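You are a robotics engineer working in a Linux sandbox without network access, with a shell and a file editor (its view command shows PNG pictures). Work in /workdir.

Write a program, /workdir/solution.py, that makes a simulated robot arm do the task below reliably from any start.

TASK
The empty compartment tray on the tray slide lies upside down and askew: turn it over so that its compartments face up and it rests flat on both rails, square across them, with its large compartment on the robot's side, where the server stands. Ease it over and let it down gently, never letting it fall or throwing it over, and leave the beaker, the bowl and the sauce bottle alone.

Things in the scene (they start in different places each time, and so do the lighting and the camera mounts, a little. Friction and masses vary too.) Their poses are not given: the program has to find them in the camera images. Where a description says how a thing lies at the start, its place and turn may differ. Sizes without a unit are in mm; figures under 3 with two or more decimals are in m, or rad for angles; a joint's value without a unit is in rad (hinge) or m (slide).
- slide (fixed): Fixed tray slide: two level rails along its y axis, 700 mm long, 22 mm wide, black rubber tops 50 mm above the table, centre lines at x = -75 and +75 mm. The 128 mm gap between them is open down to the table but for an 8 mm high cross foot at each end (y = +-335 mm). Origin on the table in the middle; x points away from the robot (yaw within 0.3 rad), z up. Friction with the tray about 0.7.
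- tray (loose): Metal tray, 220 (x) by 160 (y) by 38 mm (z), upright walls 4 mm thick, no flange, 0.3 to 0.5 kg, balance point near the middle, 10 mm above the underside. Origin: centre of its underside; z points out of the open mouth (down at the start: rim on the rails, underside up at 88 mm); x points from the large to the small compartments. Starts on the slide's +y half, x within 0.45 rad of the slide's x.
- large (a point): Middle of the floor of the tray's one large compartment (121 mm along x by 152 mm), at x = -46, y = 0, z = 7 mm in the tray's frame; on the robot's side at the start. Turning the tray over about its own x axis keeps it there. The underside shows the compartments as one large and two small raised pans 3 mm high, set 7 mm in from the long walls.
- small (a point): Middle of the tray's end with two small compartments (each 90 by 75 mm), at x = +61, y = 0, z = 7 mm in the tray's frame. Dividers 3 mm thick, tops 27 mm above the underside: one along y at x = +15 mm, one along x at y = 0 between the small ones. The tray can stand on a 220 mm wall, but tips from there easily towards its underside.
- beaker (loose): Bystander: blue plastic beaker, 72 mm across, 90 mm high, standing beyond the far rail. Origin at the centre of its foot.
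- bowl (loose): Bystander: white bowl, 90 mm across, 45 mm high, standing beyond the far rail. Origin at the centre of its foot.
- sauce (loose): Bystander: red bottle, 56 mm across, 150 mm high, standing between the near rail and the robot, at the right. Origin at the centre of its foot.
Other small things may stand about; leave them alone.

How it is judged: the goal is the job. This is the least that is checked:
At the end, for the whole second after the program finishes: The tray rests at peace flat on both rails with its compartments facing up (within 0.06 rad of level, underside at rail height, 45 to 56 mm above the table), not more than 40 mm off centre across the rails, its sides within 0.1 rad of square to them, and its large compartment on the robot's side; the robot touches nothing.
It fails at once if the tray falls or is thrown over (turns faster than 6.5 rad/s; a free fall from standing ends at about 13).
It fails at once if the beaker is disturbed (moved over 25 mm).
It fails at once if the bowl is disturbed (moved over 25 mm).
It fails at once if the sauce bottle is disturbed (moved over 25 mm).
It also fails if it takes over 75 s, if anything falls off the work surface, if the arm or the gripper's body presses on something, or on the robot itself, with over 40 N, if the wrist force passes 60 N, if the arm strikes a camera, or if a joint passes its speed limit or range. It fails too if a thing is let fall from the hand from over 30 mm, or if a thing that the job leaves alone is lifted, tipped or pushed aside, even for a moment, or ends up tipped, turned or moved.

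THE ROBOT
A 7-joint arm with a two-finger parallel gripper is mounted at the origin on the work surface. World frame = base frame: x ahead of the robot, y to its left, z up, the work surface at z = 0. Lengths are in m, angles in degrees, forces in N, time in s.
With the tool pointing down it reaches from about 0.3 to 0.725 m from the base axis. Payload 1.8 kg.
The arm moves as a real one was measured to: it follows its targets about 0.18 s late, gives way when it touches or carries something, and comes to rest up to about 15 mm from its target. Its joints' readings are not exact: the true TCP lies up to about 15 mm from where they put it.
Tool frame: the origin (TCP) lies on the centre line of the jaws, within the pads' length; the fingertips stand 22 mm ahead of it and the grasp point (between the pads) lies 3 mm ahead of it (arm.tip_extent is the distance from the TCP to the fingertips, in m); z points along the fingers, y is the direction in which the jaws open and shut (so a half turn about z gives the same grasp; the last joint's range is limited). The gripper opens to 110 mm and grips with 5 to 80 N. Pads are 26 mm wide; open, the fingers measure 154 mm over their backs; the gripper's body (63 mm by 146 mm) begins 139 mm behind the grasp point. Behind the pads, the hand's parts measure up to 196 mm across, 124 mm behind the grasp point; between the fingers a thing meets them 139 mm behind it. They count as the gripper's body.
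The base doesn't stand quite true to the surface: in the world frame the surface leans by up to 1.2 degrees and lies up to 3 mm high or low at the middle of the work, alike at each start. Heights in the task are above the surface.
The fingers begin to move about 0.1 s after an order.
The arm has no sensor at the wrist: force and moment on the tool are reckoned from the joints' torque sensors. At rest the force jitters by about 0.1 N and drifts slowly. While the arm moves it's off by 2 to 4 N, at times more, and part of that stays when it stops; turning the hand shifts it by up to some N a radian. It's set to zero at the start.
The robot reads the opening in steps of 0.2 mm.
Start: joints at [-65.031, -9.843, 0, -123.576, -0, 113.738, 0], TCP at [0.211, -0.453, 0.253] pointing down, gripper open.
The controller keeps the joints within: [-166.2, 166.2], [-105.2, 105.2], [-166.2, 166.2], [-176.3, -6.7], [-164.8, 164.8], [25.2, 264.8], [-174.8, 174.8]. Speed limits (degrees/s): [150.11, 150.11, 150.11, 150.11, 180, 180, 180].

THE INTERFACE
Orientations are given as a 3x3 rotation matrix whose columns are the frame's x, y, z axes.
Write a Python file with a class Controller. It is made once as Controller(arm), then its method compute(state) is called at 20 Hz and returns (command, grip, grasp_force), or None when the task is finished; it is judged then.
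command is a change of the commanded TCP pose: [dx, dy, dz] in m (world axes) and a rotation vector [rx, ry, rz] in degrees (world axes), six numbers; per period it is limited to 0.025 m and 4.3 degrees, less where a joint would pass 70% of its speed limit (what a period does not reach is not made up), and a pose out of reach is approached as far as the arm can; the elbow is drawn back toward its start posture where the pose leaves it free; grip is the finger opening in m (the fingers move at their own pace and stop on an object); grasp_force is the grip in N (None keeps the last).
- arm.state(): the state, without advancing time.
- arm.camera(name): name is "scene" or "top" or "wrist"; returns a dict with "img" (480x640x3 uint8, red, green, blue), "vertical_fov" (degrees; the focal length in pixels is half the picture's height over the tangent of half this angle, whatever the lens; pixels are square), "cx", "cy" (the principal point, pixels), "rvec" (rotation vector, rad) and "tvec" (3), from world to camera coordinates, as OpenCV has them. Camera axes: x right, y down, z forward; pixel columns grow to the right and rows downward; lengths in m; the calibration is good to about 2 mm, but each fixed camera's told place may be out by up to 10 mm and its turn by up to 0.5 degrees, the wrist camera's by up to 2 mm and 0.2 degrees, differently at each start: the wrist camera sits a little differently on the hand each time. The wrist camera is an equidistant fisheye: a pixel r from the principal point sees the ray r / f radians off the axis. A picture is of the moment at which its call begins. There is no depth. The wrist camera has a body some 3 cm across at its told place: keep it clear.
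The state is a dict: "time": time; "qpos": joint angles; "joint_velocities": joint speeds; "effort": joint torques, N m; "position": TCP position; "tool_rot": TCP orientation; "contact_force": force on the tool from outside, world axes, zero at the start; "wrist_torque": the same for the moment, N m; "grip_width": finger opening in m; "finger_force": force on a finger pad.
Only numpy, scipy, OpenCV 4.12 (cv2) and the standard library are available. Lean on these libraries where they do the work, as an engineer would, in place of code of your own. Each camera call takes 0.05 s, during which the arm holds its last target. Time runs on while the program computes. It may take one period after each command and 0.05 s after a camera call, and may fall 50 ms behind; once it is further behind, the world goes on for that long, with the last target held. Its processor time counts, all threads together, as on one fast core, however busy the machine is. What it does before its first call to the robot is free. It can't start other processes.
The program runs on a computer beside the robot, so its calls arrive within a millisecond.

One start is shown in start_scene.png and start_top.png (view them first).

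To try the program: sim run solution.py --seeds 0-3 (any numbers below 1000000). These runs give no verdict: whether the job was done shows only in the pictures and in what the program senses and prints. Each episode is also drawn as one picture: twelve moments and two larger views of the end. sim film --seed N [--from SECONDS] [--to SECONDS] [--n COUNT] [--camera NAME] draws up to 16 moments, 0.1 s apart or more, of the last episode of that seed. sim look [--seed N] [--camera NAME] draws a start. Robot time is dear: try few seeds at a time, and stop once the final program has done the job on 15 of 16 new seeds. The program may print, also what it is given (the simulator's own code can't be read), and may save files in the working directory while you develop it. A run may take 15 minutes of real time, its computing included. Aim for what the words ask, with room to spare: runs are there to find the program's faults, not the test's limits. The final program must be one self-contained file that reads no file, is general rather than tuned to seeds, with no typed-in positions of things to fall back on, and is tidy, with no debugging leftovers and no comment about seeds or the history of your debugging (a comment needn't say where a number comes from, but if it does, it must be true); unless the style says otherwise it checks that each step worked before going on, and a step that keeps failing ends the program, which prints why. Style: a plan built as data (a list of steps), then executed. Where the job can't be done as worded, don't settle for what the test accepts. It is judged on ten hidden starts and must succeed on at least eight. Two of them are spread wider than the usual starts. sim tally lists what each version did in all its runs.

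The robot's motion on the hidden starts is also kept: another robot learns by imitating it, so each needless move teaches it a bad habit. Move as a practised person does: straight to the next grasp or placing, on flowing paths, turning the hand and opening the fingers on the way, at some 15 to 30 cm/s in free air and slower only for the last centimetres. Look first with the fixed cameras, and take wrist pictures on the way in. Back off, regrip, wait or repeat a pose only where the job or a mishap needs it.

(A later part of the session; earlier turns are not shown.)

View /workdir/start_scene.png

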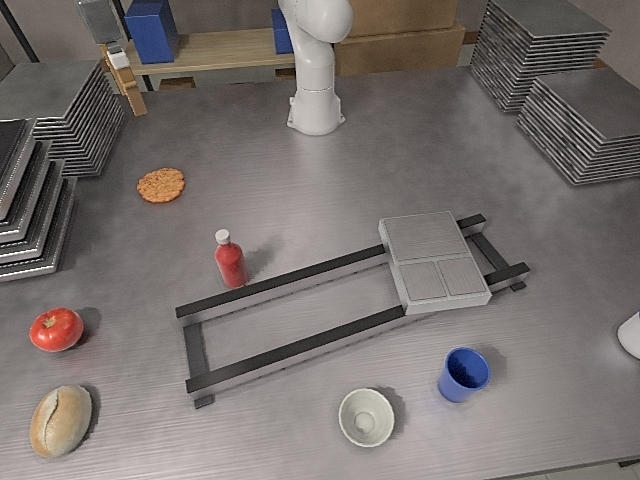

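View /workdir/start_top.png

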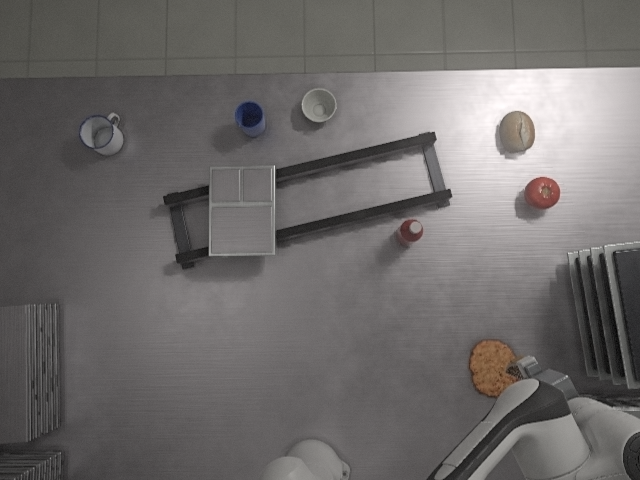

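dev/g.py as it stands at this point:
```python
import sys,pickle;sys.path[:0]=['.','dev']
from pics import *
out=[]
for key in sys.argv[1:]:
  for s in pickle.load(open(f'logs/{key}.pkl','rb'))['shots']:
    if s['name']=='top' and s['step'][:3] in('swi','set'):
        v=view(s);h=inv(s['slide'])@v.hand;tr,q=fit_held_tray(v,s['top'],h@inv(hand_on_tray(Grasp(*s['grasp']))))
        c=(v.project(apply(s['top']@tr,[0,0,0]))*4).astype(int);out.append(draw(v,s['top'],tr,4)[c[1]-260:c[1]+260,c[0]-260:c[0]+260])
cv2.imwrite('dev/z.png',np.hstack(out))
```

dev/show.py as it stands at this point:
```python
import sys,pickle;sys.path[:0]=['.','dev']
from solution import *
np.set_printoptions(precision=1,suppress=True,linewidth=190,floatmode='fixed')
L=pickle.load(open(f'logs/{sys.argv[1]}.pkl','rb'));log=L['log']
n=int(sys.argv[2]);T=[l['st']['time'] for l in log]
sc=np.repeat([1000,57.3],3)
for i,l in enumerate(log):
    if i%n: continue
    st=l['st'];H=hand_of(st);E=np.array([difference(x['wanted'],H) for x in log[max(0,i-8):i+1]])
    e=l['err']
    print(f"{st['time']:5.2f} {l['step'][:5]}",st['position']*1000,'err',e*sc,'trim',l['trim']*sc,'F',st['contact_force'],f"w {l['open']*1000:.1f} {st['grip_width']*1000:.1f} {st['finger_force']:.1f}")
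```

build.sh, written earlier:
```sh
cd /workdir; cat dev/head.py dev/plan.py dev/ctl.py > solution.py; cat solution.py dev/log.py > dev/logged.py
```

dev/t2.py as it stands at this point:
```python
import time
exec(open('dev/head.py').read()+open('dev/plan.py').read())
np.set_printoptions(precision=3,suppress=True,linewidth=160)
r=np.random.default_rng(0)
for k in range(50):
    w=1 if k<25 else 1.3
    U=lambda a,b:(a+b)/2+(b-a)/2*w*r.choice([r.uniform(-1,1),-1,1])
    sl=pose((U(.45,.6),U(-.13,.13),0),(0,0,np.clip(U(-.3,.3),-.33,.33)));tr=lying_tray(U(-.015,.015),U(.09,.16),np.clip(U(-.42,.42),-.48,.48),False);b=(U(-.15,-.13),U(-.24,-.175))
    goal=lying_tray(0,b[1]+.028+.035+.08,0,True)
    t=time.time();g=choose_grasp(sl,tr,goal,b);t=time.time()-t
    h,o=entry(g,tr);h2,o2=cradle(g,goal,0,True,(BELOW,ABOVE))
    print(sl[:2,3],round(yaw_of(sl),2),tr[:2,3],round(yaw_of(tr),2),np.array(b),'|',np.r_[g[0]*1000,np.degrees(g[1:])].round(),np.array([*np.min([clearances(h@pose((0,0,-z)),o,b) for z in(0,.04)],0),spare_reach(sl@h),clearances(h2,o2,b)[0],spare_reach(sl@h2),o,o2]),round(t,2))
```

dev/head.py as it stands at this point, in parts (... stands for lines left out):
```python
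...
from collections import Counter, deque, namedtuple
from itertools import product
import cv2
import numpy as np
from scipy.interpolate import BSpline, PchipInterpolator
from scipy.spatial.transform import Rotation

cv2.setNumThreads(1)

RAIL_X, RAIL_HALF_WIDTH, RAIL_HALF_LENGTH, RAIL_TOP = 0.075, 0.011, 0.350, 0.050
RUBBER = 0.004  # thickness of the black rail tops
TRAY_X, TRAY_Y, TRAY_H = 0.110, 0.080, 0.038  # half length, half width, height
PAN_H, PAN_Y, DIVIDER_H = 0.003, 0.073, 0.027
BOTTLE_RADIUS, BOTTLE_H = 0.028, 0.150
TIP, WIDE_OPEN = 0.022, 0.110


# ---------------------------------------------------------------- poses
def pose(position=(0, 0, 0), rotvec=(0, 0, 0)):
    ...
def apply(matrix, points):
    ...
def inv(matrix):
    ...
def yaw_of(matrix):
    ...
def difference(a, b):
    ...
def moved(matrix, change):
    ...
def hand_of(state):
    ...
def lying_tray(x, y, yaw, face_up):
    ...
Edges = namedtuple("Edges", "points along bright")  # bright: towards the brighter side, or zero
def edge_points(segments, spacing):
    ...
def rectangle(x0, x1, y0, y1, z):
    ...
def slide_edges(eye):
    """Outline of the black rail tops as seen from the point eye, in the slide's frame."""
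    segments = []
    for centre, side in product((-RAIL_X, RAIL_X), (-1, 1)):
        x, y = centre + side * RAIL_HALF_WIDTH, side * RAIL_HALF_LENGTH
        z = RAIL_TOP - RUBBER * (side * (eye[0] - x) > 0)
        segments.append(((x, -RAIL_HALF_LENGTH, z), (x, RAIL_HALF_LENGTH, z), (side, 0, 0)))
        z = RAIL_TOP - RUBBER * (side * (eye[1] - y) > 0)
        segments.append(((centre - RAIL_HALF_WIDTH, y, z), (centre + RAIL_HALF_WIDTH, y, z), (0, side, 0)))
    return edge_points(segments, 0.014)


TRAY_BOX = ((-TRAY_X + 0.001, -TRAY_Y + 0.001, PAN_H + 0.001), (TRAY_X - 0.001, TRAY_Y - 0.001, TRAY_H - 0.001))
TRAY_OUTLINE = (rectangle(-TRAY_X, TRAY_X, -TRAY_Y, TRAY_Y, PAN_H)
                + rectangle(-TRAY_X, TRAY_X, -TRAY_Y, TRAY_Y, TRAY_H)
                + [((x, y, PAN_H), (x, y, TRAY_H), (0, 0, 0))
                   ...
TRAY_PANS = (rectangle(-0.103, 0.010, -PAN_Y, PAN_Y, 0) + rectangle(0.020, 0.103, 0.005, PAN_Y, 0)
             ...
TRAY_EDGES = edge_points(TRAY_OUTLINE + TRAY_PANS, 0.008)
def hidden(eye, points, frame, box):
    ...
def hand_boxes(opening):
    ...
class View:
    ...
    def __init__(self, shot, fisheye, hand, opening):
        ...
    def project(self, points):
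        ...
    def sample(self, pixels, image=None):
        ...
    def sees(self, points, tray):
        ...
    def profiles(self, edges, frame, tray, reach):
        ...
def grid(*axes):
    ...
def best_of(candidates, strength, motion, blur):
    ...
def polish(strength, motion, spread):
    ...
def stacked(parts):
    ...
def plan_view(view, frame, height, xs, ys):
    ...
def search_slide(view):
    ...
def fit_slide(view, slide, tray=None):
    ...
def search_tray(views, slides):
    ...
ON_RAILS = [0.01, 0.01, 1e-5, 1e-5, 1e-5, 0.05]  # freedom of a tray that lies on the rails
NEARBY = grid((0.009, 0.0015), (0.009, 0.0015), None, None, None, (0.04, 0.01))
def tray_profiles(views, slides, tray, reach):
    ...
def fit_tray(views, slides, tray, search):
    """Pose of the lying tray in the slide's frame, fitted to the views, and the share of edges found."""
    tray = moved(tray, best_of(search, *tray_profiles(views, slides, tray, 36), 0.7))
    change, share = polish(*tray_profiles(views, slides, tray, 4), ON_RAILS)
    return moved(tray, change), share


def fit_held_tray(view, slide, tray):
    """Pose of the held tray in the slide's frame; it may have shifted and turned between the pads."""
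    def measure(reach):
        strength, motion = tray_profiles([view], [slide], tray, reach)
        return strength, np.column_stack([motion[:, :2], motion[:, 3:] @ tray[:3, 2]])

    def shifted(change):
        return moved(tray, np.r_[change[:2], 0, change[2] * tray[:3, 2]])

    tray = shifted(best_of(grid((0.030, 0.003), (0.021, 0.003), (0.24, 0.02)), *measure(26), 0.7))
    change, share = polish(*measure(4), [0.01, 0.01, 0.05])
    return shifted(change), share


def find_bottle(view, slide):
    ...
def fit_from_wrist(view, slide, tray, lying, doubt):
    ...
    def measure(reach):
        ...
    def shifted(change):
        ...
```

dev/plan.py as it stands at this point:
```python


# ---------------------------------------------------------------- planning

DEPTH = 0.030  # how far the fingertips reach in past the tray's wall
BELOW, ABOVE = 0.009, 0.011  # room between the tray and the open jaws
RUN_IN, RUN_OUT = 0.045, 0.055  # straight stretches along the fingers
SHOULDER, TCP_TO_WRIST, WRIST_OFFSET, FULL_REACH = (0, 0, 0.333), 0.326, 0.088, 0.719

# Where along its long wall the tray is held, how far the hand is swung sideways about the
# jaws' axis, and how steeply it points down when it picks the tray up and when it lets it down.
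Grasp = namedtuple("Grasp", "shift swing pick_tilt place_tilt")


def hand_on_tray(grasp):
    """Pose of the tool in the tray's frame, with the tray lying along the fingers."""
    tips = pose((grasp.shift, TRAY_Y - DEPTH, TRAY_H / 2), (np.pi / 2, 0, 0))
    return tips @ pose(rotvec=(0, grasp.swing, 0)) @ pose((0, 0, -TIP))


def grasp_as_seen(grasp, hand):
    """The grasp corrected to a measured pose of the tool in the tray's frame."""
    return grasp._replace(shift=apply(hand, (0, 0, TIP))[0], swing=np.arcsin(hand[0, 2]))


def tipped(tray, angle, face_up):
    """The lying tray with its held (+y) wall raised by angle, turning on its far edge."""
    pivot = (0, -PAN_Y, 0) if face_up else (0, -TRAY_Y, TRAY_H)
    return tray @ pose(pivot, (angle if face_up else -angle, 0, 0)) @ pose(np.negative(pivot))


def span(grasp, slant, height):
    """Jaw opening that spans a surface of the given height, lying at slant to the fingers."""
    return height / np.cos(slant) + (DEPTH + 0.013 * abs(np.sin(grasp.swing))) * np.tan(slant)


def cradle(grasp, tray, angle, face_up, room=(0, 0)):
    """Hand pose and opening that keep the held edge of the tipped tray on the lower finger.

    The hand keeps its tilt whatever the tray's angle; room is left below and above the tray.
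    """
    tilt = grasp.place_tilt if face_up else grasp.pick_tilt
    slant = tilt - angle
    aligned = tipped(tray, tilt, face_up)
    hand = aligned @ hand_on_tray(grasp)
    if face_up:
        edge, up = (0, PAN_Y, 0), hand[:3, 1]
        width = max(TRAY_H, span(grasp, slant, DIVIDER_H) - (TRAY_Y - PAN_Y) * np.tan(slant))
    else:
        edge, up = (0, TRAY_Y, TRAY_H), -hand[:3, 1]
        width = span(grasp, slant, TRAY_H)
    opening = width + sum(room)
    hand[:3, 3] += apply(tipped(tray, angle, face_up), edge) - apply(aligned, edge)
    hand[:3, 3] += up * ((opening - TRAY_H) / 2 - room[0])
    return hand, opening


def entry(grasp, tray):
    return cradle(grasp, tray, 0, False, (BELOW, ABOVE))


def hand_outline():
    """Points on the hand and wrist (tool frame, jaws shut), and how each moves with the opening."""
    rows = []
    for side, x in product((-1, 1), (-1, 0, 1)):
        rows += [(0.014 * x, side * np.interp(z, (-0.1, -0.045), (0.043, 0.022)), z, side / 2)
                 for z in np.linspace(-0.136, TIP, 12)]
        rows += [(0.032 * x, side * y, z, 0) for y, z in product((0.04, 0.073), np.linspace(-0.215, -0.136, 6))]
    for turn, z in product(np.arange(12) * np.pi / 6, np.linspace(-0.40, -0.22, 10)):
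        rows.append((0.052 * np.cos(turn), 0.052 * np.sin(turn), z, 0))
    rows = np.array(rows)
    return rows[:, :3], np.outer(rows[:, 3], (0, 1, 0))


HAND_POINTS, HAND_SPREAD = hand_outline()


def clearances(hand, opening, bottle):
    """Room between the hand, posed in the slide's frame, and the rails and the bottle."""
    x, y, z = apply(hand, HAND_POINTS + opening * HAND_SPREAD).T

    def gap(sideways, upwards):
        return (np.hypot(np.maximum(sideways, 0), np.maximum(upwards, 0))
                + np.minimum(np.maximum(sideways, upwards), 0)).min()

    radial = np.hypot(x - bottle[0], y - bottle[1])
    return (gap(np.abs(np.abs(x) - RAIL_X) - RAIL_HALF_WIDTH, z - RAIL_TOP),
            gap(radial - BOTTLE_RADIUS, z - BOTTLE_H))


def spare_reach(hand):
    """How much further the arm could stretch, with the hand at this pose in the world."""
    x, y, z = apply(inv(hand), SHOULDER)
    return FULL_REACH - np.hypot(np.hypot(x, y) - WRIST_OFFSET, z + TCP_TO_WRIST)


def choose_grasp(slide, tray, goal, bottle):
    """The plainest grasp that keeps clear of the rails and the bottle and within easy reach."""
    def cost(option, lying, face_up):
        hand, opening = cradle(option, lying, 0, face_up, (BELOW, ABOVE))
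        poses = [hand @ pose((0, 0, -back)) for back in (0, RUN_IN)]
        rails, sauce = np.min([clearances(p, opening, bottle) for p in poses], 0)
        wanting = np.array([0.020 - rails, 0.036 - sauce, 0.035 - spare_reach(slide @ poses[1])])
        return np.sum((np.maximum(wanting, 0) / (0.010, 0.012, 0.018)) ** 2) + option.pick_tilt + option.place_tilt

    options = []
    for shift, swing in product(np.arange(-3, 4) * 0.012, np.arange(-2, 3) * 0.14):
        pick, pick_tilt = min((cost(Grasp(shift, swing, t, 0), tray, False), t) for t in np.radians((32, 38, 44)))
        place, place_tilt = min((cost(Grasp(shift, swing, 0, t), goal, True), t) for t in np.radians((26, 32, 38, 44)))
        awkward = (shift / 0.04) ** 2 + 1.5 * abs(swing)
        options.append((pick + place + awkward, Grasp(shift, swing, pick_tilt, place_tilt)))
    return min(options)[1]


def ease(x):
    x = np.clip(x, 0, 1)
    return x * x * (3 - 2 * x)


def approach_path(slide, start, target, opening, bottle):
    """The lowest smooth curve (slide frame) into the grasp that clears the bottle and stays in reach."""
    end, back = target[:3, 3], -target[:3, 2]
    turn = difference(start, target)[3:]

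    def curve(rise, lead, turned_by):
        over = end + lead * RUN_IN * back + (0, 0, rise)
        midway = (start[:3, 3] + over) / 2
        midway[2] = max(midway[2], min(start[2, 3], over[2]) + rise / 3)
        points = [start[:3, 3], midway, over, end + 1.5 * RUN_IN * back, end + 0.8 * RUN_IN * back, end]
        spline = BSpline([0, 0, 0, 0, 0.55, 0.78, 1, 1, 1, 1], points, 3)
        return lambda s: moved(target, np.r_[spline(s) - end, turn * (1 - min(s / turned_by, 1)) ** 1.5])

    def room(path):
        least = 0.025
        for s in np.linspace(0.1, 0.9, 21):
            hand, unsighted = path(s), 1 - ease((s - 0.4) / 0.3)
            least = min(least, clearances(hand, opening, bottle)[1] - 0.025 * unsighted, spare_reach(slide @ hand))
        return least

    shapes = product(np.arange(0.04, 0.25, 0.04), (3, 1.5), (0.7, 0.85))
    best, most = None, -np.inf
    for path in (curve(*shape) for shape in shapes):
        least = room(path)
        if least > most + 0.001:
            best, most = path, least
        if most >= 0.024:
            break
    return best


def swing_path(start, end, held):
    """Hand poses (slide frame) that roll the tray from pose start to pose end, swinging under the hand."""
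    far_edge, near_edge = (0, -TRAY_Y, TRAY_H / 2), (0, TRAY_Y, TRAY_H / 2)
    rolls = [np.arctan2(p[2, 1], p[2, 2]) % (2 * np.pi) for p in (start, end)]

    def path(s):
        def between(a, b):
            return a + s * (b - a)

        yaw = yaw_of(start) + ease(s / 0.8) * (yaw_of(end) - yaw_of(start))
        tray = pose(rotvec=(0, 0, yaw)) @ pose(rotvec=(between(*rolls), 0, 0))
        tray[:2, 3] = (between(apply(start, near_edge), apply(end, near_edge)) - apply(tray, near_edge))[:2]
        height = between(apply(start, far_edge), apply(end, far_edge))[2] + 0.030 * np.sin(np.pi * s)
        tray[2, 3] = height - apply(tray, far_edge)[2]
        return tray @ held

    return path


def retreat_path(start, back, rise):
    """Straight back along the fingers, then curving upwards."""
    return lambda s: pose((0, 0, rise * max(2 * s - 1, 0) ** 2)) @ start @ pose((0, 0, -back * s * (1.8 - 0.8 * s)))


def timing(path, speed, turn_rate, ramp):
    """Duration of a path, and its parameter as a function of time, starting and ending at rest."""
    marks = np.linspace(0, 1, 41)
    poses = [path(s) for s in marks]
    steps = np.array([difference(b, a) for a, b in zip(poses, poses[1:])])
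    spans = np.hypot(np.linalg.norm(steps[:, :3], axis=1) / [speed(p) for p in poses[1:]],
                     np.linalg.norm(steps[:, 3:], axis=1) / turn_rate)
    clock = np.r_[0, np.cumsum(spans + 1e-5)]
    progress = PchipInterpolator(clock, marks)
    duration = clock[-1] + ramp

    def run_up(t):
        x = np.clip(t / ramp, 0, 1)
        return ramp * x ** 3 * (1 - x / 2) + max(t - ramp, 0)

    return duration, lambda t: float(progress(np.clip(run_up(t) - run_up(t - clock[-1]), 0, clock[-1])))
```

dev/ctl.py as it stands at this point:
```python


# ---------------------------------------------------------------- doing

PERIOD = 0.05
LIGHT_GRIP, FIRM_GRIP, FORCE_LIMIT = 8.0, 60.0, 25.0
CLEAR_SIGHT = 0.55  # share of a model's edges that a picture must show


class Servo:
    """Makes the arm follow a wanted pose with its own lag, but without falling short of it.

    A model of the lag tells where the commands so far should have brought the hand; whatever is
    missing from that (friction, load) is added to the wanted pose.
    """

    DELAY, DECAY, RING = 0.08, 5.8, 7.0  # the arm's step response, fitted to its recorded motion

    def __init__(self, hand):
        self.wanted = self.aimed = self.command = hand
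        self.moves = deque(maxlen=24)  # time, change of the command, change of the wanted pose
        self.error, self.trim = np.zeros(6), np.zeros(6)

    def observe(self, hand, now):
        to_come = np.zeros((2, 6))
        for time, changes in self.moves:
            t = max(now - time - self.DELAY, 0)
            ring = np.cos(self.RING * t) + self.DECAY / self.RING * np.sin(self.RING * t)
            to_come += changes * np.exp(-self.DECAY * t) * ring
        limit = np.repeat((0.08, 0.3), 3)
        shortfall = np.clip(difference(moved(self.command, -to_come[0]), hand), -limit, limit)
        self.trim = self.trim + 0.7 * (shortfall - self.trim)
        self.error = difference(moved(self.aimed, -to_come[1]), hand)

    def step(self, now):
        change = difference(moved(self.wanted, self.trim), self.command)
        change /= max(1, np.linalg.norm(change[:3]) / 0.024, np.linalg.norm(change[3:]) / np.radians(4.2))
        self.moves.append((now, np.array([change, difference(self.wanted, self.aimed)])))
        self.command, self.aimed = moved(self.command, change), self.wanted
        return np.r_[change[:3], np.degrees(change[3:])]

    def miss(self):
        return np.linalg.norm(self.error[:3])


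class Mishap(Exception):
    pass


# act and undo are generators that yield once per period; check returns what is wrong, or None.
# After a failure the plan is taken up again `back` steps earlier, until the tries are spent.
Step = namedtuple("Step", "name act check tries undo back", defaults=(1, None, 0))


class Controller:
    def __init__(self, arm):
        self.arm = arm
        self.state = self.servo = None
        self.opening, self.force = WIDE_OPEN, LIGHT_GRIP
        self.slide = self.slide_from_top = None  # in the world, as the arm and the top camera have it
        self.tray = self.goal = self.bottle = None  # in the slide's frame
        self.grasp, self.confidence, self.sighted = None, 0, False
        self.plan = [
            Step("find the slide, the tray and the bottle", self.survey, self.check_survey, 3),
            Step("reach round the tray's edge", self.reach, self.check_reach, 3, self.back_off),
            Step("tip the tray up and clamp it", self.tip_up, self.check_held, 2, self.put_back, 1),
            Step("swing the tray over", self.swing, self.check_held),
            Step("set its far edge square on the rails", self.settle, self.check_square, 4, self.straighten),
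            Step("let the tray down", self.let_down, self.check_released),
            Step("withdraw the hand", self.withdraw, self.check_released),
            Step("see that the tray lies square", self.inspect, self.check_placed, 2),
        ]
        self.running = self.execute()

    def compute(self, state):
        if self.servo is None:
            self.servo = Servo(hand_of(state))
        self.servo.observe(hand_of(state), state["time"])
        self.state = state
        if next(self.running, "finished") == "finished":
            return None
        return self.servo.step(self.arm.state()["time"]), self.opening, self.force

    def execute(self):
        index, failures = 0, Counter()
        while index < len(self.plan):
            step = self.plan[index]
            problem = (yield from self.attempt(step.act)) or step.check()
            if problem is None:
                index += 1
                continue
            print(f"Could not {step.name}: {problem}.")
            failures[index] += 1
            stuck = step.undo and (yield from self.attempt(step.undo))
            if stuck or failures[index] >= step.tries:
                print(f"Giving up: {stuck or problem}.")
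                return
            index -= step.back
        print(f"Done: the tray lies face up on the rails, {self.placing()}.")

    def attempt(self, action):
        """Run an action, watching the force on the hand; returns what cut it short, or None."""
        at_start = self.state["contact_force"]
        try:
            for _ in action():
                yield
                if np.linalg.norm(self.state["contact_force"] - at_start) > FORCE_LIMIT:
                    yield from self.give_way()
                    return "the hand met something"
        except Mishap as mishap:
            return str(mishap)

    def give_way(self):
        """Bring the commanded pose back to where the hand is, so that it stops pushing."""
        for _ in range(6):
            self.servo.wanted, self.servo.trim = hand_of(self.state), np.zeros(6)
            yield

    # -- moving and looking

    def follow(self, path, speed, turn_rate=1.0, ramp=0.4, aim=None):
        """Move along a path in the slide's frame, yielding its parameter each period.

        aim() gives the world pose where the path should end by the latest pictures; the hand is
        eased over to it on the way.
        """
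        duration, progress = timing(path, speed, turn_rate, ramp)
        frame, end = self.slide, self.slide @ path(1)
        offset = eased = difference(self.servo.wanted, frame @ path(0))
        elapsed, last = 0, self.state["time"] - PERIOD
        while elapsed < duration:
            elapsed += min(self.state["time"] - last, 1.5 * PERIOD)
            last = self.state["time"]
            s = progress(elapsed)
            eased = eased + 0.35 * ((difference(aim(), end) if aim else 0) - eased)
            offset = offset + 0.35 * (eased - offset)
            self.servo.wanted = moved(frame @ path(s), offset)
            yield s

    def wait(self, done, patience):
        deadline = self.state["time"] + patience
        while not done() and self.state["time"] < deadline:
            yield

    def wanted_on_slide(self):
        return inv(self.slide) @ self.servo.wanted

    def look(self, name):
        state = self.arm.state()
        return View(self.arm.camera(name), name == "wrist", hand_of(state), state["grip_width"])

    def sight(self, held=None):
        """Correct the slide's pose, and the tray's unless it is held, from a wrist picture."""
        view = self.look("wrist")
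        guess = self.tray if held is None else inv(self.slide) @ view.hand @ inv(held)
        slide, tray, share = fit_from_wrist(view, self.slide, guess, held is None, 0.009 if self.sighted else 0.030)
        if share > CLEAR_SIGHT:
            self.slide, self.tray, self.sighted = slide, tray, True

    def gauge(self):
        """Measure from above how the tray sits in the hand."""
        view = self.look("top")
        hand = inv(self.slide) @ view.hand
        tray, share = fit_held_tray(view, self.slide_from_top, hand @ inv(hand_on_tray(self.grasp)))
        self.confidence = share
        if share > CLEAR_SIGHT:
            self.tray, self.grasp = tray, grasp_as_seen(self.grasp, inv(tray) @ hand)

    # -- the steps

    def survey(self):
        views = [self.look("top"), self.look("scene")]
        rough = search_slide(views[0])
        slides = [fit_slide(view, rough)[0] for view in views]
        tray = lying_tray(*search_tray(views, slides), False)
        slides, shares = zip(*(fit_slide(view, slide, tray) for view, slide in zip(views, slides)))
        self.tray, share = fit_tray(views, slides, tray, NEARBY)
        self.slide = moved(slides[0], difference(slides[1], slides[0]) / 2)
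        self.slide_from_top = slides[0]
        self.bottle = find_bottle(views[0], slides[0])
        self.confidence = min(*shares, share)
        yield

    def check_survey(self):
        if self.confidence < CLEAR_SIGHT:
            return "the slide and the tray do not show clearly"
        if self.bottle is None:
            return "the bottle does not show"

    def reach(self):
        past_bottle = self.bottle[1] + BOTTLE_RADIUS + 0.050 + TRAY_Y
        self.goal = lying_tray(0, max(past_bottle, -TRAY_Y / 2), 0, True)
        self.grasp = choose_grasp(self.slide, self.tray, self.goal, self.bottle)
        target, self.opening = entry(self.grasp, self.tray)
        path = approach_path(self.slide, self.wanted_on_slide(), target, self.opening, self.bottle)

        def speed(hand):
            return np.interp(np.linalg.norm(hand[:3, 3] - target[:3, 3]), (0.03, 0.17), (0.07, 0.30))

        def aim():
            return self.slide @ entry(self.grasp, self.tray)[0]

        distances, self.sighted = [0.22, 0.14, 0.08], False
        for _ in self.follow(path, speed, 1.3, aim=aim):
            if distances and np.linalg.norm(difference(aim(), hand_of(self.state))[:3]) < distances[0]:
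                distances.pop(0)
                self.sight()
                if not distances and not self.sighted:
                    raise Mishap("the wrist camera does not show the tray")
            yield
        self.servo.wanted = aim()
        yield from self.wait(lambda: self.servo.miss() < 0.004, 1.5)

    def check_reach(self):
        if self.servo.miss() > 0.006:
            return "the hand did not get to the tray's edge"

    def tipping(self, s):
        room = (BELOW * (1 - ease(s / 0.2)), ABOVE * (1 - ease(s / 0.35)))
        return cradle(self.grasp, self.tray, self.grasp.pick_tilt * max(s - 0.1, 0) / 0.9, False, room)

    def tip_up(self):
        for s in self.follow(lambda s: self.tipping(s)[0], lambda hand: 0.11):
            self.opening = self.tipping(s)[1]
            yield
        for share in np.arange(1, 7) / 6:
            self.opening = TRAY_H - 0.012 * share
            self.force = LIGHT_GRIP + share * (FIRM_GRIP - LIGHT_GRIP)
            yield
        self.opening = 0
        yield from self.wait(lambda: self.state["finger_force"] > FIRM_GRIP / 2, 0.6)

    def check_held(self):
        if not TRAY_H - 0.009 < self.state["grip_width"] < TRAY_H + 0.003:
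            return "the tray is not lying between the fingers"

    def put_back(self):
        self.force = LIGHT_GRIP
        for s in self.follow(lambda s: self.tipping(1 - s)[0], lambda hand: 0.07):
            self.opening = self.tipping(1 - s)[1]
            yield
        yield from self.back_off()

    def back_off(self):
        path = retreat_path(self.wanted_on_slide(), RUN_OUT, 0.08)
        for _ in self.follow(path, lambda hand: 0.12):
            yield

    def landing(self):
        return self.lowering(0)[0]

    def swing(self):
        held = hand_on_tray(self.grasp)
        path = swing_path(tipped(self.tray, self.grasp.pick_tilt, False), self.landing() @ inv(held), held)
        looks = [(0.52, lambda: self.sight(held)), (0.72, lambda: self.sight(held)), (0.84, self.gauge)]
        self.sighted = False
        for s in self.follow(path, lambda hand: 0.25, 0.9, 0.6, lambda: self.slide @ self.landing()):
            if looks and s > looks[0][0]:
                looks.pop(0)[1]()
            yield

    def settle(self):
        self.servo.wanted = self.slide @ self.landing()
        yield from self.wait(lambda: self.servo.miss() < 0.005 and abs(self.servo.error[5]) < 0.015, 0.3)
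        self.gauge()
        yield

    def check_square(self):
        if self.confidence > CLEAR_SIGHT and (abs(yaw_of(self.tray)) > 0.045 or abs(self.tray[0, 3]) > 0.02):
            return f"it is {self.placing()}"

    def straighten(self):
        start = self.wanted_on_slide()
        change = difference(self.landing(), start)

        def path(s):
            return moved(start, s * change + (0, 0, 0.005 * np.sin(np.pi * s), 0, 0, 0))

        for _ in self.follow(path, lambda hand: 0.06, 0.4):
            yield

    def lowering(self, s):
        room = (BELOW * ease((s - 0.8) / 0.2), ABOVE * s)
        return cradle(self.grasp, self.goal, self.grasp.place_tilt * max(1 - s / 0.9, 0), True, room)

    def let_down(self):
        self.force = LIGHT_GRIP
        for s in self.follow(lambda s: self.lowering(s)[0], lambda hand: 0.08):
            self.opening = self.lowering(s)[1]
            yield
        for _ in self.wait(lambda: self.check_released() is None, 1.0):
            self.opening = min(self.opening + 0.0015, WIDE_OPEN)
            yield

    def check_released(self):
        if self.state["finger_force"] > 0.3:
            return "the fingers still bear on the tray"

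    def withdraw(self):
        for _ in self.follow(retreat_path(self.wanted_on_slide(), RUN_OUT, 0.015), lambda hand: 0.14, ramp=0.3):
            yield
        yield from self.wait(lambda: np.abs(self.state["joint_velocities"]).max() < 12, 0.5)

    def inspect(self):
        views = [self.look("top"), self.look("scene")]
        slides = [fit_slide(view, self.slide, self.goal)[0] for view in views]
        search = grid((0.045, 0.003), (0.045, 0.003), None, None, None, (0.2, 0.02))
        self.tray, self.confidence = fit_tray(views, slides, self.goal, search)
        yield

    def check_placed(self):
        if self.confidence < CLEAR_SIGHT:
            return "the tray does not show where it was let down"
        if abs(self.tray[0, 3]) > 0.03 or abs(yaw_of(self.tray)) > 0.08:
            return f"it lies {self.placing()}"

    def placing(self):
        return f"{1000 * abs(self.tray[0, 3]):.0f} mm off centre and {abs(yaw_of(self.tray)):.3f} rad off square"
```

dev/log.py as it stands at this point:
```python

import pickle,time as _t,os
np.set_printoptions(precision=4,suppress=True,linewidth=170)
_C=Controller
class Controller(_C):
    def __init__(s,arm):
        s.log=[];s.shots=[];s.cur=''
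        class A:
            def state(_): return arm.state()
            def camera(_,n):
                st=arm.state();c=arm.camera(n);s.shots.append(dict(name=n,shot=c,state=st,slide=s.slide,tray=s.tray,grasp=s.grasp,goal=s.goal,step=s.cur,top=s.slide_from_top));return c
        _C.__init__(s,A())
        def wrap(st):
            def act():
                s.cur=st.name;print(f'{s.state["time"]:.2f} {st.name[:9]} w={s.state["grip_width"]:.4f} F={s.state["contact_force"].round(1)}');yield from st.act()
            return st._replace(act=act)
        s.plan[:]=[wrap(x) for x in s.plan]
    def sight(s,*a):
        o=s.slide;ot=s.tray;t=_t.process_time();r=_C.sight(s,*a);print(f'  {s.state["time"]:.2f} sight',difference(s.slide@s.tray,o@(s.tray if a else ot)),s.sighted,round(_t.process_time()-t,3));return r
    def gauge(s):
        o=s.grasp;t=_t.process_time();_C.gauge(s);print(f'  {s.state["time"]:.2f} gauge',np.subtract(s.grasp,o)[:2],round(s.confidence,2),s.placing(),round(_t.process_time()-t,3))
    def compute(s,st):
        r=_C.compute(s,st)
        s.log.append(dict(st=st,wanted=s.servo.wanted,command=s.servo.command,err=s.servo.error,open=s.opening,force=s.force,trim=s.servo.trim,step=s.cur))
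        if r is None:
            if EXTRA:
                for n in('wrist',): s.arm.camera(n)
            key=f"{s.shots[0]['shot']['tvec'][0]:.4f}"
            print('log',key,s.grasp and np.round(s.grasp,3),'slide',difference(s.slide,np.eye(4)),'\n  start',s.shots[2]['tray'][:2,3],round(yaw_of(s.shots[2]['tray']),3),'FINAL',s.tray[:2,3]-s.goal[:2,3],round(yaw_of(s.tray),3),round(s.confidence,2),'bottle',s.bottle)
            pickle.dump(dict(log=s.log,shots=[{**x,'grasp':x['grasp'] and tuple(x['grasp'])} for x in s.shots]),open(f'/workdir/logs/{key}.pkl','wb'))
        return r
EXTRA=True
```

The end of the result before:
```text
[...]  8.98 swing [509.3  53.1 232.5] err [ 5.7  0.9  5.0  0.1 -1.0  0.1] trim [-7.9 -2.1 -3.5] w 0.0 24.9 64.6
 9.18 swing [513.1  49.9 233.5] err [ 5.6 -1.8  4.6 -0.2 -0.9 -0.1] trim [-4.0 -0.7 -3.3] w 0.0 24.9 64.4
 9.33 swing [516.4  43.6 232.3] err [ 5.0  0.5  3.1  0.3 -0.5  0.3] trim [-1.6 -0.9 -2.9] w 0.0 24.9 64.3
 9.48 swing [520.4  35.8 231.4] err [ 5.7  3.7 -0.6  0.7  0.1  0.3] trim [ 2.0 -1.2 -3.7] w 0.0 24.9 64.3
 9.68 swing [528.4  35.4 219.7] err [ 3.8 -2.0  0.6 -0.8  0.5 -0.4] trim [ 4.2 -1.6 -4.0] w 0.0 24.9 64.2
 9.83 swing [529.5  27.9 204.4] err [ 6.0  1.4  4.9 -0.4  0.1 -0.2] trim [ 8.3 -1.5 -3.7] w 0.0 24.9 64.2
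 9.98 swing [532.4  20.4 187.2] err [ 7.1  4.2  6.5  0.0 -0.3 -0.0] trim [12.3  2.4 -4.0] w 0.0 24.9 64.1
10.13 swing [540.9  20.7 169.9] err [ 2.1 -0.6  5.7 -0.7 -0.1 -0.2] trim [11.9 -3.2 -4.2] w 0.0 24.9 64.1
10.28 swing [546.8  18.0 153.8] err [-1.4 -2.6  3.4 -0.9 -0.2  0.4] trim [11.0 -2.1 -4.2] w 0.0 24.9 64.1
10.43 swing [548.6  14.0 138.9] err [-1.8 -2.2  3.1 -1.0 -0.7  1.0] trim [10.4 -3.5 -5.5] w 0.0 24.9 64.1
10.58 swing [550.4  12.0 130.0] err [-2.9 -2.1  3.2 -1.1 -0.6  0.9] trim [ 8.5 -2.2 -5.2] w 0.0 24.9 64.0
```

```bash
cd /workdir; python3 - <<'E'
c=open('dev/head.py').read()
c=c.replace('TRAY_X, TRAY_Y, TRAY_H = 0.110, 0.080, 0.038  # half length, half width, height','TRAY_X, TRAY_Y, TRAY_H, WALL = 0.110, 0.080, 0.038, 0.004  # half length, half width, height, wall')
c=c.replace('''                + [((x, y, PAN_H)''','''                + rectangle(WALL - TRAY_X, TRAY_X - WALL, WALL - TRAY_Y, TRAY_Y - WALL, TRAY_H)
                + [((x, y, PAN_H)''');open('dev/head.py','w').write(c)
c=open('dev/plan.py').read().replace('DEPTH = 0.030','DEPTH = 0.027');open('dev/plan.py','w').write(c)
E
sh dev/build.sh; f=$(cat dev/fault.py | sed -n '/^_L=Controller/,$p' | sed 's/pose((0,-.05,0))/pose((0,+.07,0))/; s/pose((0,.05,0))/pose((0,-.07,0))/'); (cat dev/logged.py; echo "$f") > dev/fault.py; sim run dev/fault.py --seeds 126;  python3 dev/g.py -0.0132 -0.0421; python3 dev/show.py -0.0421 4 | grep -E 'swing|set i|let t' | cut -c1-80,115-
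```

View /workdir/dev/z.png

```text
seed 126: ran (22.48 s, 0.18 s of it while the program computed)
  peaks (forces smoothed over 0.04 s; joint_speed as a share of its limit): {'wrist_N': 9.23, 'joint_speed': 0.43}
  printed:
    0.00 find the  w=0.1106 F=[0. 0. 0.]
    0.33 reach rou w=0.1106 F=[0.2 0.3 0.1]
      2.53 sight [ 0.0022 -0.0151 -0.0073 -0.0058  0.0012 -0.0235] True 0.125
      3.08 sight [ 0.      0.0001  0.0024 -0.0164  0.003   0.0055] True 0.058
      3.48 sight [-0.0007  0.0023 -0.0009  0.005  -0.0043  0.0016] True 0.057
    4.88 tip the t w=0.0988 F=[0.3 0.1 1. ]
    Could not tip the tray up and clamp it: the tray is not lying between the fingers.
    11.78 reach rou w=0.0988 F=[1.5 0.  1.7]
      11.78 sight [ 0.0016 -0.0004  0.0003 -0.0038  0.0059 -0.0082] True 0.071
      12.33 sight [ 0.001  -0.0003 -0.0001 -0.0016 -0.0042 -0.0032] True 0.054
      12.78 sight [-0.0027  0.0014 -0.0007  0.0063 -0.0056  0.0049] True 0.075
    13.93 tip the t w=0.0988 F=[-0.2 -0.7  0.7]
    15.63 swing the w=0.0342 F=[ 2.4 -0.2  1.7]
      17.13 sight [ 0.0045  0.0027  0.0067  0.0013 -0.0055  0.0051] True 0.042
      17.63 sight [0.0033 0.0015 0.0007 0.0072 0.003  0.0077] True 0.044
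    18.68 set its f w=0.0340 F=[-1.8  0.7 -5.6]
      18.68 gauge [-0.0042 -0.0284] 0.89 7 mm off centre and 0.008 rad off square 0.085
    18.78 let the t w=0.0340 F=[-1.1  2.3 -5.3]
    20.03 withdraw  w=0.0586 F=[-0.   1.3 -1.4]
    20.83 see that  w=0.0603 F=[-2.6  2.1 -0.7]
    Could not see that the tray lies square: it lies 0 mm off centre and 0.088 rad off square.
    20.98 see that  w=0.0603 F=[-0.3  2.   0.3]
    Could not see that the tray lies square: it lies 0 mm off centre and 0.089 rad off square.
    Giving up: it lies 0 mm off centre and 0.089 rad off square.
    log -0.0421 [-0.016  0.072  0.768  0.454] slide [ 0.5642  0.0038  0.0011 -0.0031 -0.0034  0.2817] 
      start [-0.0108  0.0614] 0.392 FINAL [-0.0001 -0.0098] 0.089 0.89 bottle [-0.152  -0.2325]
seed 126 drawn, picture: /workdir/pics/film_21_126.png
1 run
15.78 swing [526.7  38.4 167.9] err [ 1.5  2.1 -3.2  0.1 -0.2  0.3] trim [ 46.0  3.4 -2.1  3.3] w 0.0 34.2 59.7
15.98 swing [527.1  39.5 168.4] err [ 1.2  0.7 -2.5  0.0 -0.3  0.3] trim [ 46.9  1.2 -1.3  1.2] w 0.0 34.4 59.7
16.18 swing [528.2  45.0 173.3] err [ 0.6 -5.7  1.6 -0.9 -0.6 -0.1] trim [ 47.4 -1.2  0.5 -3.9] w 0.0 34.2 59.5
16.38 swing [529.0  45.1 189.2] err [ 0.7 -7.7  4.2 -0.9 -0.9 -1.0] trim [ 48.0 -2.8  1.5 -4.1] w 0.0 34.2 59.3
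16.58 swing [536.8  38.3 216.1] err [-5.9 -3.4 -2.5  0.1  0.1 -0.4] trim [ 43.3  0.3  0.5 -2.7] w 0.0 33.8 60.0
16.78 swing [537.8  32.5 234.9] err [-5.8 -0.0 -5.7  0.4  0.6 -0.1] trim [ 39.5  0.4  1.0 -2.4] w 0.0 33.8 60.0
16.98 swing [528.5  29.4 236.0] err [ 4.6  0.6  2.7  0.4 -0.8 -0.3] trim [ 44.2  1.0  1.0 -3.4] w 0.0 33.8 59.9
17.23 swing [528.7  26.4 235.2] err [ 5.6  0.3  6.4  0.3 -1.0 -0.4] trim [ 48.2 -0.6  1.7 -3.8] w 0.0 33.8 59.9
17.43 swing [529.9  23.7 234.4] err [ 5.7  0.9  3.9  0.5 -0.9 -0.1] trim [ 52.6 -0.7  1.6 -3.1] w 0.0 33.8 59.9
17.63 swing [532.8  20.7 231.0] err [ 5.8  2.2 -0.6  0.8 -0.1 -0.2] trim [ 57.1 -0.1  1.2 -3.6] w 0.0 34.0 59.8
17.88 swing [537.6  21.9 212.3] err [ 4.3 -1.4  2.0 -0.6  0.0 -0.7] trim [ 60.5  0.5  2.2 -2.5] w 0.0 34.0 59.8
18.08 swing [537.5  13.6 187.5] err [ 7.0  4.6  6.2  0.2 -0.6 -0.3] trim [ 66.2 -1.2  0.7 -4.4] w 0.0 34.0 59.8
18.28 swing [544.2  16.7 162.3] err [ 2.3 -1.2  6.7 -0.8 -0.4 -0.3] trim [ 67.0 -0.6  3.0 -4.6] w 0.0 34.0 59.8
18.48 swing [548.0  14.9 142.9] err [-1.0 -2.1  3.3 -1.0 -0.8  0.6] trim [ 66.4 -1.3  2.2 -5.5] w 0.0 34.0 59.7
18.68 set i [549.6  12.9 131.2] err [-2.7 -1.5  2.5 -1.0 -0.7  0.8] trim [ 64.5 -1.8  0.7 -5.6] w 0.0 34.0 59.7
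18.93 let t [552.1  12.3 133.4] err [-5.2 -1.1 -1.3 -0.0  0.2  0.5] trim [ 59.9 -0.9  2.2 -3.2] w 38.5 37.6 3.5
19.13 let t [552.1  11.9 135.5] err [-6.8 -0.2 -4.3  0.9  0.8 -0.2] trim [ 54.8 -1.5  2.8 -2.8] w 40.6 38.7 1.6
19.33 let t [549.2  12.9 133.6] err [ -6.4   2.0 -11.3   1.4   1.3  -0.9] trim [1] F [ 0.9  1.2 -2.4] w 43.2 41.0 1.0
19.53 let t [541.2  17.9 115.6] err [-0.2  1.3 -8.7  0.7  0.7 -0.8] trim [ 50.7 -1.0  2.6 -2.0] w 45.7 43.5 0.9
19.73 let t [534.7  19.8  92.0] err [ 5.5  2.2 -1.4  0.2  0.0 -0.6] trim [ 54.9 -1.0  2.2 -3.1] w 53.0 46.1 1.1
19.93 let t [534.8  19.7  76.1] err [ 5.2  3.1  0.2  0.1 -0.2  0.0] trim [ 58.2 -2.2  1.1 -0.1] w 60.2 54.1 0.2
```

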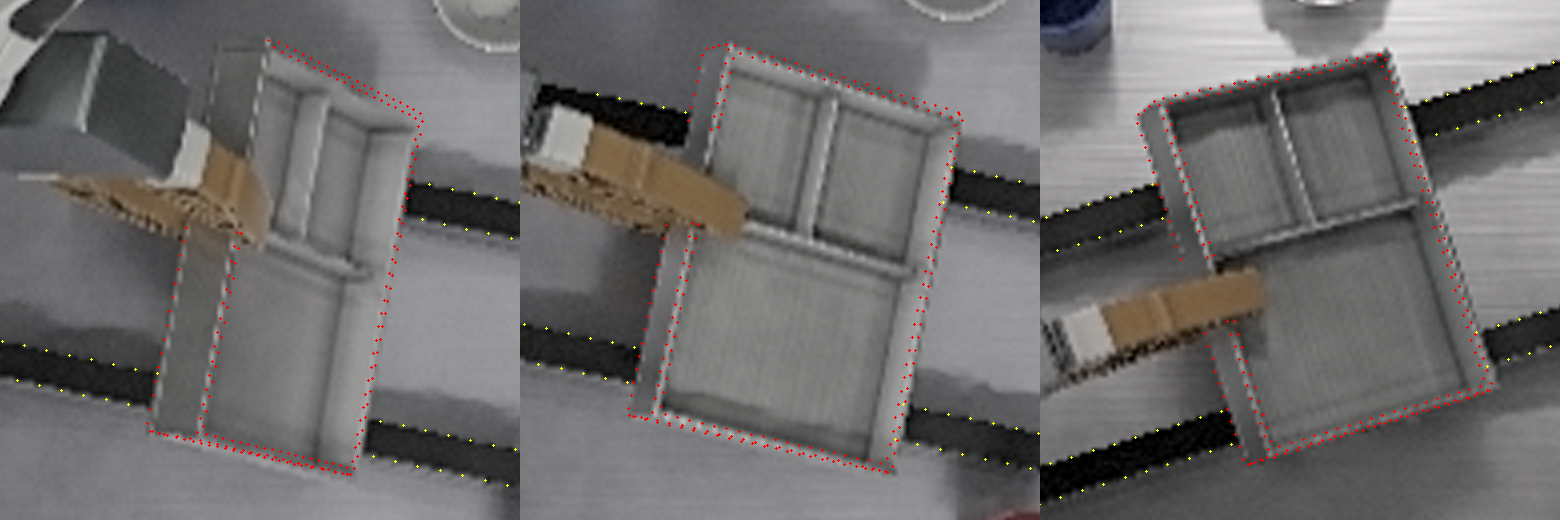

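```bash
cd /workdir; python3 - <<'E'
def rep(a,b):
    global c
    assert a in c,a
    c=c.replace(a,b)
c=open('dev/head.py').read()
rep('grid((0.030, 0.003), (0.021, 0.003), (0.24, 0.02)), *measure(26)','grid((0.027, 0.003), (0.033, 0.003), (0.2, 0.025)), *measure(28)')
rep('''def fit_held_tray(view, slide, tray):
    """Pose of the held tray in the slide's frame; it may have shifted and turned between the pads."""''','''def fit_held_tray(view, slide, tray):
    """Pose of the raised tray in the slide's frame; it may have shifted, and turned in its own plane."""''')
open('dev/head.py','w').write(c)

c=open('dev/ctl.py').read()
rep('''        limit = np.repeat((0.08, 0.3), 3)
        shortfall = np.clip(difference(moved(self.command, -to_come[0]), hand), -limit, limit)
''','''        shortfall = difference(moved(self.command, -to_come[0]), hand)
''')
a=c.index('    def attempt(');b=c.index('    # -- moving and looking')
c=c[:a]+'''    def attempt(self, action):
        """Run an action, giving way if the hand meets something; returns what cut it short, or None."""
        at_start = self.state["contact_force"]
        try:
            for _ in action():
                yield
                push = self.state["contact_force"] - at_start
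                if np.linalg.norm(push) > FORCE_LIMIT:
                    self.servo.wanted = pose(0.015 * push / np.linalg.norm(push)) @ hand_of(self.state)
                    yield from self.wait(lambda: False, 0.8)
                    return "the hand met something"
        except Mishap as mishap:
            return str(mishap)

'''+c[b:]
a=c.index('    def gauge(');b=c.index('    # -- the steps')
c=c[:a]+'''    def gauge(self, expected):
        """Measure the face-up tray from above, near expected(hand); returns the hand's pose then, or None."""
        view = self.look("top")
        hand = inv(self.slide) @ view.hand
        tray, self.confidence = fit_held_tray(view, self.slide_from_top, expected(hand))
        if self.confidence < CLEAR_SIGHT:
            return None
        self.tray = tray
        return hand

'''+c[b:]
rep('''            Step("set its far edge square on the rails", self.settle, self.check_square, 4, self.straighten),
            Step("let the tray down", self.let_down, self.check_released),
''','''            Step("let the tray down square", self.let_down, self.check_let_down, 3, self.raise_again),
''')
a=c.index('    def landing(');b=c.index('    def withdraw(')
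c=c[:a]+'''    def swing(self):
        held = hand_on_tray(self.grasp)
        landing = tipped(self.goal, self.grasp.place_tilt, True)
        path = swing_path(tipped(self.tray, self.grasp.pick_tilt, False), landing, held)

        def see_rails():
            self.sight(held)

        def see_grasp():
            hand = self.gauge(lambda hand: hand @ inv(held))
            if hand is not None:
                self.grasp = grasp_as_seen(self.grasp, inv(self.tray) @ hand)

        def aim():
            return self.slide @ landing @ hand_on_tray(self.grasp)

        looks, self.sighted = [(0.52, see_rails), (0.72, see_rails), (0.84, see_grasp)], False
        for s in self.follow(path, lambda hand: 0.25, 0.9, 0.6, aim):
            if looks and s > looks[0][0]:
                looks.pop(0)[1]()
            yield
        yield from self.wait(lambda: self.servo.miss() < 0.008, 0.5)

    def lowering(self, s):
        room = (BELOW * ease((s - 0.8) / 0.2), ABOVE * s)
        return cradle(self.grasp, self.goal, self.grasp.place_tilt * max(1 - s / 0.9, 0), True, room)

    def tray_on_finger(self, hand):
        """Where the tray should be when it rests on the lower finger with the hand at this height."""
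        angles = np.linspace(0, self.grasp.place_tilt, 5)
        heights = [self.lowering(0.9 * (1 - a / self.grasp.place_tilt))[0][2, 3] for a in angles]
        return tipped(self.goal, np.interp(hand[2, 3], heights, angles), True)

    def steer(self):
        """Shift the goal sideways so that the lower finger turns the tray square about its far edge."""
        hand = self.gauge(self.tray_on_finger)
        if hand is not None:
            drift = hand[0, 3] - self.lowering(1)[0][0, 3]
            self.goal = pose((drift + 2 * TRAY_Y * yaw_of(self.tray), 0, 0)) @ self.goal

    def let_down(self):
        self.force, steered, first = LIGHT_GRIP, False, self.lowered
        bottom = self.lowering(1)[0][2, 3]

        def jaws(s):
            return self.lowering(first + s * (1 - first))

        def speed(hand):
            return np.interp(hand[2, 3] - bottom, (0.025, 0.05), (0.04, 0.09))

        for s in self.follow(lambda s: jaws(s)[0], speed, aim=lambda: self.slide @ jaws(1)[0]):
            self.opening = jaws(s)[1]
            if not steered and (inv(self.slide) @ hand_of(self.state))[2, 3] < bottom + 0.050:
                self.steer()
                steered = True
            yield
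        for _ in self.wait(lambda: self.check_released() is None, 1.0):
            self.opening = min(self.opening + 0.0015, WIDE_OPEN)
            yield
        self.gauge(lambda hand: self.goal)

    def check_released(self):
        if self.state["finger_force"] > 0.3:
            return "the fingers still bear on the tray"

    def check_let_down(self):
        if self.confidence > CLEAR_SIGHT and abs(yaw_of(self.tray)) > 0.06:
            return f"it lies {self.placing()}"
        return self.check_released()

    def raise_again(self):
        self.lowered = 0.6
        for s in self.follow(lambda s: self.lowering(1 - s * (1 - self.lowered))[0], lambda hand: 0.07):
            self.opening = self.lowering(1 - s * (1 - self.lowered))[1]
            yield
        yield from self.wait(lambda: False, 0.3)

'''+c[b:]
rep('''        self.grasp, self.confidence, self.sighted = None, 0, False
''','''        self.grasp, self.confidence, self.sighted = None, 0, False
        self.lowered = 0.0  # share of the let-down at which it starts
''')
rep('''            stuck = step.undo and (yield from self.attempt(step.undo))
            if stuck or failures[index] >= step.tries:
                print(f"Giving up: {stuck or problem}.")
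                return
''','''            if failures[index] >= step.tries:
                print("Giving up.")
                return
            stuck = step.undo and (yield from self.attempt(step.undo))
            if stuck:
                print(f"Giving up: {stuck}.")
                return
''')
open('dev/ctl.py','w').write(c)
c=open('dev/log.py').read()
a=c.index('    def gauge(');b=c.index('    def compute(')
c=c[:a]+'''    def gauge(s,e):
        t=_t.process_time();r=_C.gauge(s,e);print(f'  {s.state["time"]:.2f} gauge',round(s.confidence,2),s.tray[:3,3],round(yaw_of(s.tray),3),'goal',s.goal[:2,3],round(_t.process_time()-t,3));return r
'''+c[b:]
open('dev/log.py','w').write(c)
E
sh dev/build.sh; cat dev/logged.py - > dev/fault.py <<'E'
_L=Controller
class Controller(_L):
    first=True
    def steer(s):
        _L.steer(s)
        if s.first: s.first=False;s.goal=pose((.016,0,0))@s.goal
E
sim run dev/fault.py --seeds 126; python3 dev/show.py -0.0421 3 | grep -E 'let t' | cut -c1-80,115-
```

```text
seed 126: ran (17.93 s, 0.23 s of it while the program computed)
  peaks (forces smoothed over 0.04 s; joint_speed as a share of its limit): {'wrist_N': 5.66, 'joint_speed': 0.39}
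  printed:
    0.00 find the  w=0.1106 F=[0. 0. 0.]
    0.33 reach rou w=0.1106 F=[0.2 0.3 0.1]
      2.53 sight [ 0.0022 -0.0151 -0.0073 -0.0058  0.0012 -0.0235] True 0.104
      3.08 sight [ 0.      0.0001  0.0024 -0.0164  0.003   0.0055] True 0.096
      3.48 sight [-0.0007  0.0023 -0.0009  0.005  -0.0043  0.0016] True 0.082
    4.88 tip the t w=0.0988 F=[0.3 0.1 1. ]
    6.58 swing the w=0.0340 F=[ 2.3 -0.6  2.3]
      8.08 sight [ 0.005   0.0015  0.0058  0.0001 -0.0078  0.0004] True 0.044
      8.58 sight [0.0032 0.0013 0.0009 0.0088 0.0018 0.0079] True 0.042
      8.88 gauge 0.9 [-0.0042 -0.0158  0.1345] -0.063 goal [ 0.   -0.04] 0.057
    9.63 let the t w=0.0338 F=[-0.4  1.9 -5. ]
      10.33 gauge 0.88 [-0.0039 -0.0518  0.0755] 0.033 goal [ 0.   -0.04] 0.051
      11.28 gauge 0.86 [ 0.0203 -0.0534  0.05  ] -0.169 goal [ 0.0205 -0.04  ] 0.069
    Could not let the tray down square: it lies 20 mm off centre and 0.169 rad off square.
    12.38 let the t w=0.0446 F=[-1.2  1.8 -2.7]
      12.38 gauge 0.82 [ 0.0103 -0.053   0.0619] -0.087 goal [ 0.0205 -0.04  ] 0.074
      13.43 gauge 0.96 [-0.009 -0.05   0.05 ] 0.075 goal [ 0.0047 -0.04  ] 0.058
    Could not let the tray down square: it lies 9 mm off centre and 0.075 rad off square.
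    14.53 let the t w=0.0446 F=[-2.1  1.8 -3.2]
      14.53 gauge 0.85 [ 0.0018 -0.0519  0.0581] -0.012 goal [ 0.0047 -0.04  ] 0.074
      15.58 gauge 0.86 [-0.0005 -0.0518  0.05  ] 0.003 goal [ 0.0058 -0.04  ] 0.073
    15.58 withdraw  w=0.0595 F=[-0.6  3.  -0.4]
    16.38 see that  w=0.0605 F=[-1.7  2.8 -0.5]
    Done: the tray lies face up on the rails, 1 mm off centre and 0.000 rad off square.
    log -0.0421 [-0.022  0.105  0.768  0.454] slide [ 0.5641  0.0042  0.0009 -0.0037 -0.0028  0.2815] 
      start [-0.0108  0.0614] 0.392 FINAL [-0.007  -0.0124] -0.0 0.88 bottle [-0.152  -0.2325]
seed 126 drawn, picture: /workdir/pics/film_22_126.png
1 run
 9.73 let t [540.6  10.0 130.0] err [-3.2 -1.0  2.0 -0.6 -0.4  0.8] trim [ 4.2 -2.1 -4.6] w 38.2 36.3 8.0
 9.88 let t [541.3   9.0 132.9] err [-4.1  0.1 -1.6  0.3  0.3  0.5] trim [ 1.5 -1.6 -3.8] w 39.5 38.2 1.9
10.03 let t [540.2   8.9 133.4] err [-3.4  1.6 -4.5  0.9  0.7  0.4] trim [-0.1 -2.6 -1.9] w 41.5 39.3 1.0
10.18 let t [537.0  11.0 130.0] err [-1.1  2.8 -9.1  1.2  0.9 -0.0] trim [-0.1 -0.9 -3.3] w 43.0 41.2 1.0
10.33 let t [534.7  14.7 120.6] err [  0.2   2.4 -10.5   0.8   0.8  -0.5] trim [ 0.4  2.4 -1.7] w 44.1 42.7 0.9
10.53 let t [532.2  18.3 104.7] err [ 2.4  1.4 -5.7  0.4  0.3 -0.8] trim [ 1.9 -2.0 -1.9] w 45.2 44.0 1.0
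10.68 let t [543.7  22.6  96.9] err [ 4.7  1.9 -3.6  0.0  0.5 -0.6] trim [ 4.8 -2.2 -1.8] w 46.2 45.2 1.0
10.83 let t [559.1  26.4  89.2] err [ 4.5  3.0 -1.6 -0.3  1.1 -0.2] trim [ 7.0  1.2 -2.6] w 49.1 46.1 1.0
10.98 let t [569.4  29.0  80.7] err [ 1.8  2.8  1.0 -0.2  1.2 -0.1] trim [ 7.3  2.7 -2.4] w 54.1 48.4 1.0
11.13 let t [574.0  30.8  74.4] err [-0.8  1.8  1.6  0.2  0.9  0.1] trim [ 6.7  1.0 -0.9] w 59.5 53.3 0.0
11.28 let t [576.9  33.0  74.8] err [-3.8  0.0 -2.9  0.5  0.7  0.1] trim [ 4.0  2.0  0.6] w 60.1 58.8 0.0
11.48 let t [576.6  35.3  74.3] err [-4.1 -1.9 -4.0  0.3  0.4  0.1] trim [ 1.7  1.6 -1.0] w 52.9 60.1 0.0
11.63 let t [574.5  34.7  73.0] err [-6.7 -3.0 -1.5  0.2  0.2  0.3] trim [-2.8 -9 0.1] w 46.4 54.1 0.0
11.78 let t [569.0  31.8  72.6] err [-8.3 -2.8  4.0  0.5 -0.1  0.3] trim [-7.6 -2.4 -0.3] w 45.1 47.4 0.0
11.93 let t [562.7  30.1  77.8] err [-6.8 -3.0  7.2  0.2 -0.1  0.2] trim [-10.8 -0.1  2.3 -3.9] w 44.6 45.4 0.9
12.08 let t [557.6  28.0  87.2] err [-3.6 -1.9  4.8 -0.1  0.0  0.1] trim [-12.2  0.2  2.4 -2.4] w 44.6 44.8 0.9
12.23 let t [554.1  26.1  94.3] err [-0.3 -0.3  0.2 -0.2  0.1 -0.0] trim [-12.0 -0.6  0.6 -3.4] w 44.6 44.6 0.9
12.38 let t [552.0  25.3  95.3] err [ 1.9  0.5 -1.0 -0.2  0.0 -0.1] trim [-10.8 -1.2  1.8 -2.7] w 44.6 44.6 0.9
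12.58 let t [550.7  25.1  94.6] err [ 3.1  0.8 -0.9 -0.2 -0.1 -0.2] trim [-8.8 -2.3 -1.6] w 44.9 44.6 0.9
12.73 let t [541.1  22.2  91.9] err [ 1.7  0.6  1.0  0.3 -0.9 -0.3] trim [-8.3 -2.1 -3.2] w 45.7 45.0 0.9
12.88 let t [532.1  20.0  88.3] err [-1.2 -0.4  1.9  0.6 -1.4 -0.5] trim [-9.6 -0.7 -2.4] w 47.0 45.5 0.9
13.03 let t [526.7  18.7  84.4] err [-1.8 -0.4  0.6  0.3 -1.0 -0.3] trim [-10.3 -0.1  2.9 -2.4] w 51.9 46.7 0.9
13.18 let t [522.6  17.5  80.4] err [ 0.6  0.5 -1.7 -0.0 -0.6 -0.1] trim [-9.3 -0.4 -1.8] w 57.6 51.0 0.8
13.33 let t [520.3  17.0  78.2] err [ 2.8  1.2 -4.8 -0.3 -0.2  0.0] trim [-7.5 -1.1  0.4] w 60.5 56.5 0.0
13.53 let t [519.9  18.0  78.1] err [ 3.1  0.9 -7.8 -0.1  0.1 -0.0] trim [-5.7 -2.1  0.9] w 57.8 60.3 0.0
13.68 let t [519.4  17.8  75.4] err [ 4.6  1.6 -5.1 -0.1  0.0 -0.1] trim [-2.7 -2.1 -1.1] w 50.4 58.6 0.0
13.83 let t [522.6  17.0  73.8] err [ 6.3  3.3 -1.2 -0.1  0.2  0.1] trim [ 1.1  1.6 -0.5] w 45.9 51.6 0.0
13.98 let t [529.8  19.0  76.8] err [ 4.6  2.2  2.4 -0.5  0.9  0.2] trim [ 3.0  2.1 -2.7] w 44.8 46.5 1.0
14.13 let t [535.7  21.6  81.0] err [ 1.8  0.1  6.7 -0.6  1.0  0.2] trim [ 3.5  1.6 -3.5] w 44.6 45.0 0.9
14.28 let t [539.7  22.8  84.3] err [-1.1 -1.3  9.0 -0.6  0.6  0.1] trim [ 2.5  2.0 -3.4] w 44.6 44.6 1.0
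14.43 let t [541.3  23.1  86.4] err [-2.7 -1.7  8.1 -0.4  0.2 -0.0] trim [ 1.0  1.1 -2.4] w 44.6 44.6 1.0
14.63 let t [541.4  22.9  90.7] err [-2.9 -1.5  3.3 -0.0  0.1 -0.1] trim [-0.8 -2.1 -1.7] w 44.7 44.6 0.9
14.78 let t [541.6  22.6  93.3] err [-2.9 -1.1  0.3  0.1  0.0  0.0] trim [-2.4 -2.3 -2.0] w 45.1 44.6 0.9
14.93 let t [541.5  22.5  93.8] err [-1.9 -0.6 -1.4  0.1  0.0  0.1] trim [-3.2 -2.2 -2.7] w 46.0 45.2 0.9
15.08 let t [541.3  22.6  93.9] err [-1.1 -0.1 -5.2  0.1  0.0  0.1] trim [-3.8 -1.2 -2.5] w 48.3 45.9 0.9
15.23 let t [540.5  22.4  91.1] err [-0.0  0.4 -8.1  0.3 -0.2 -0.0] trim [-3.6 -2.0 -1.1] w 53.6 47.8 0.9
15.38 let t [538.8  22.2  82.4] err [ 1.7  0.8 -5.5  0.4 -0.9 -0.3] trim [-2.3 -2.0 -2.4] w 59.2 52.7 0.9
15.53 let t [536.7  20.8  74.8] err [ 3.7  2.7 -2.6  0.6 -1.2 -0.3] trim [ 0.0  1.1 -1.2] w 60.5 58.2 0.0
```

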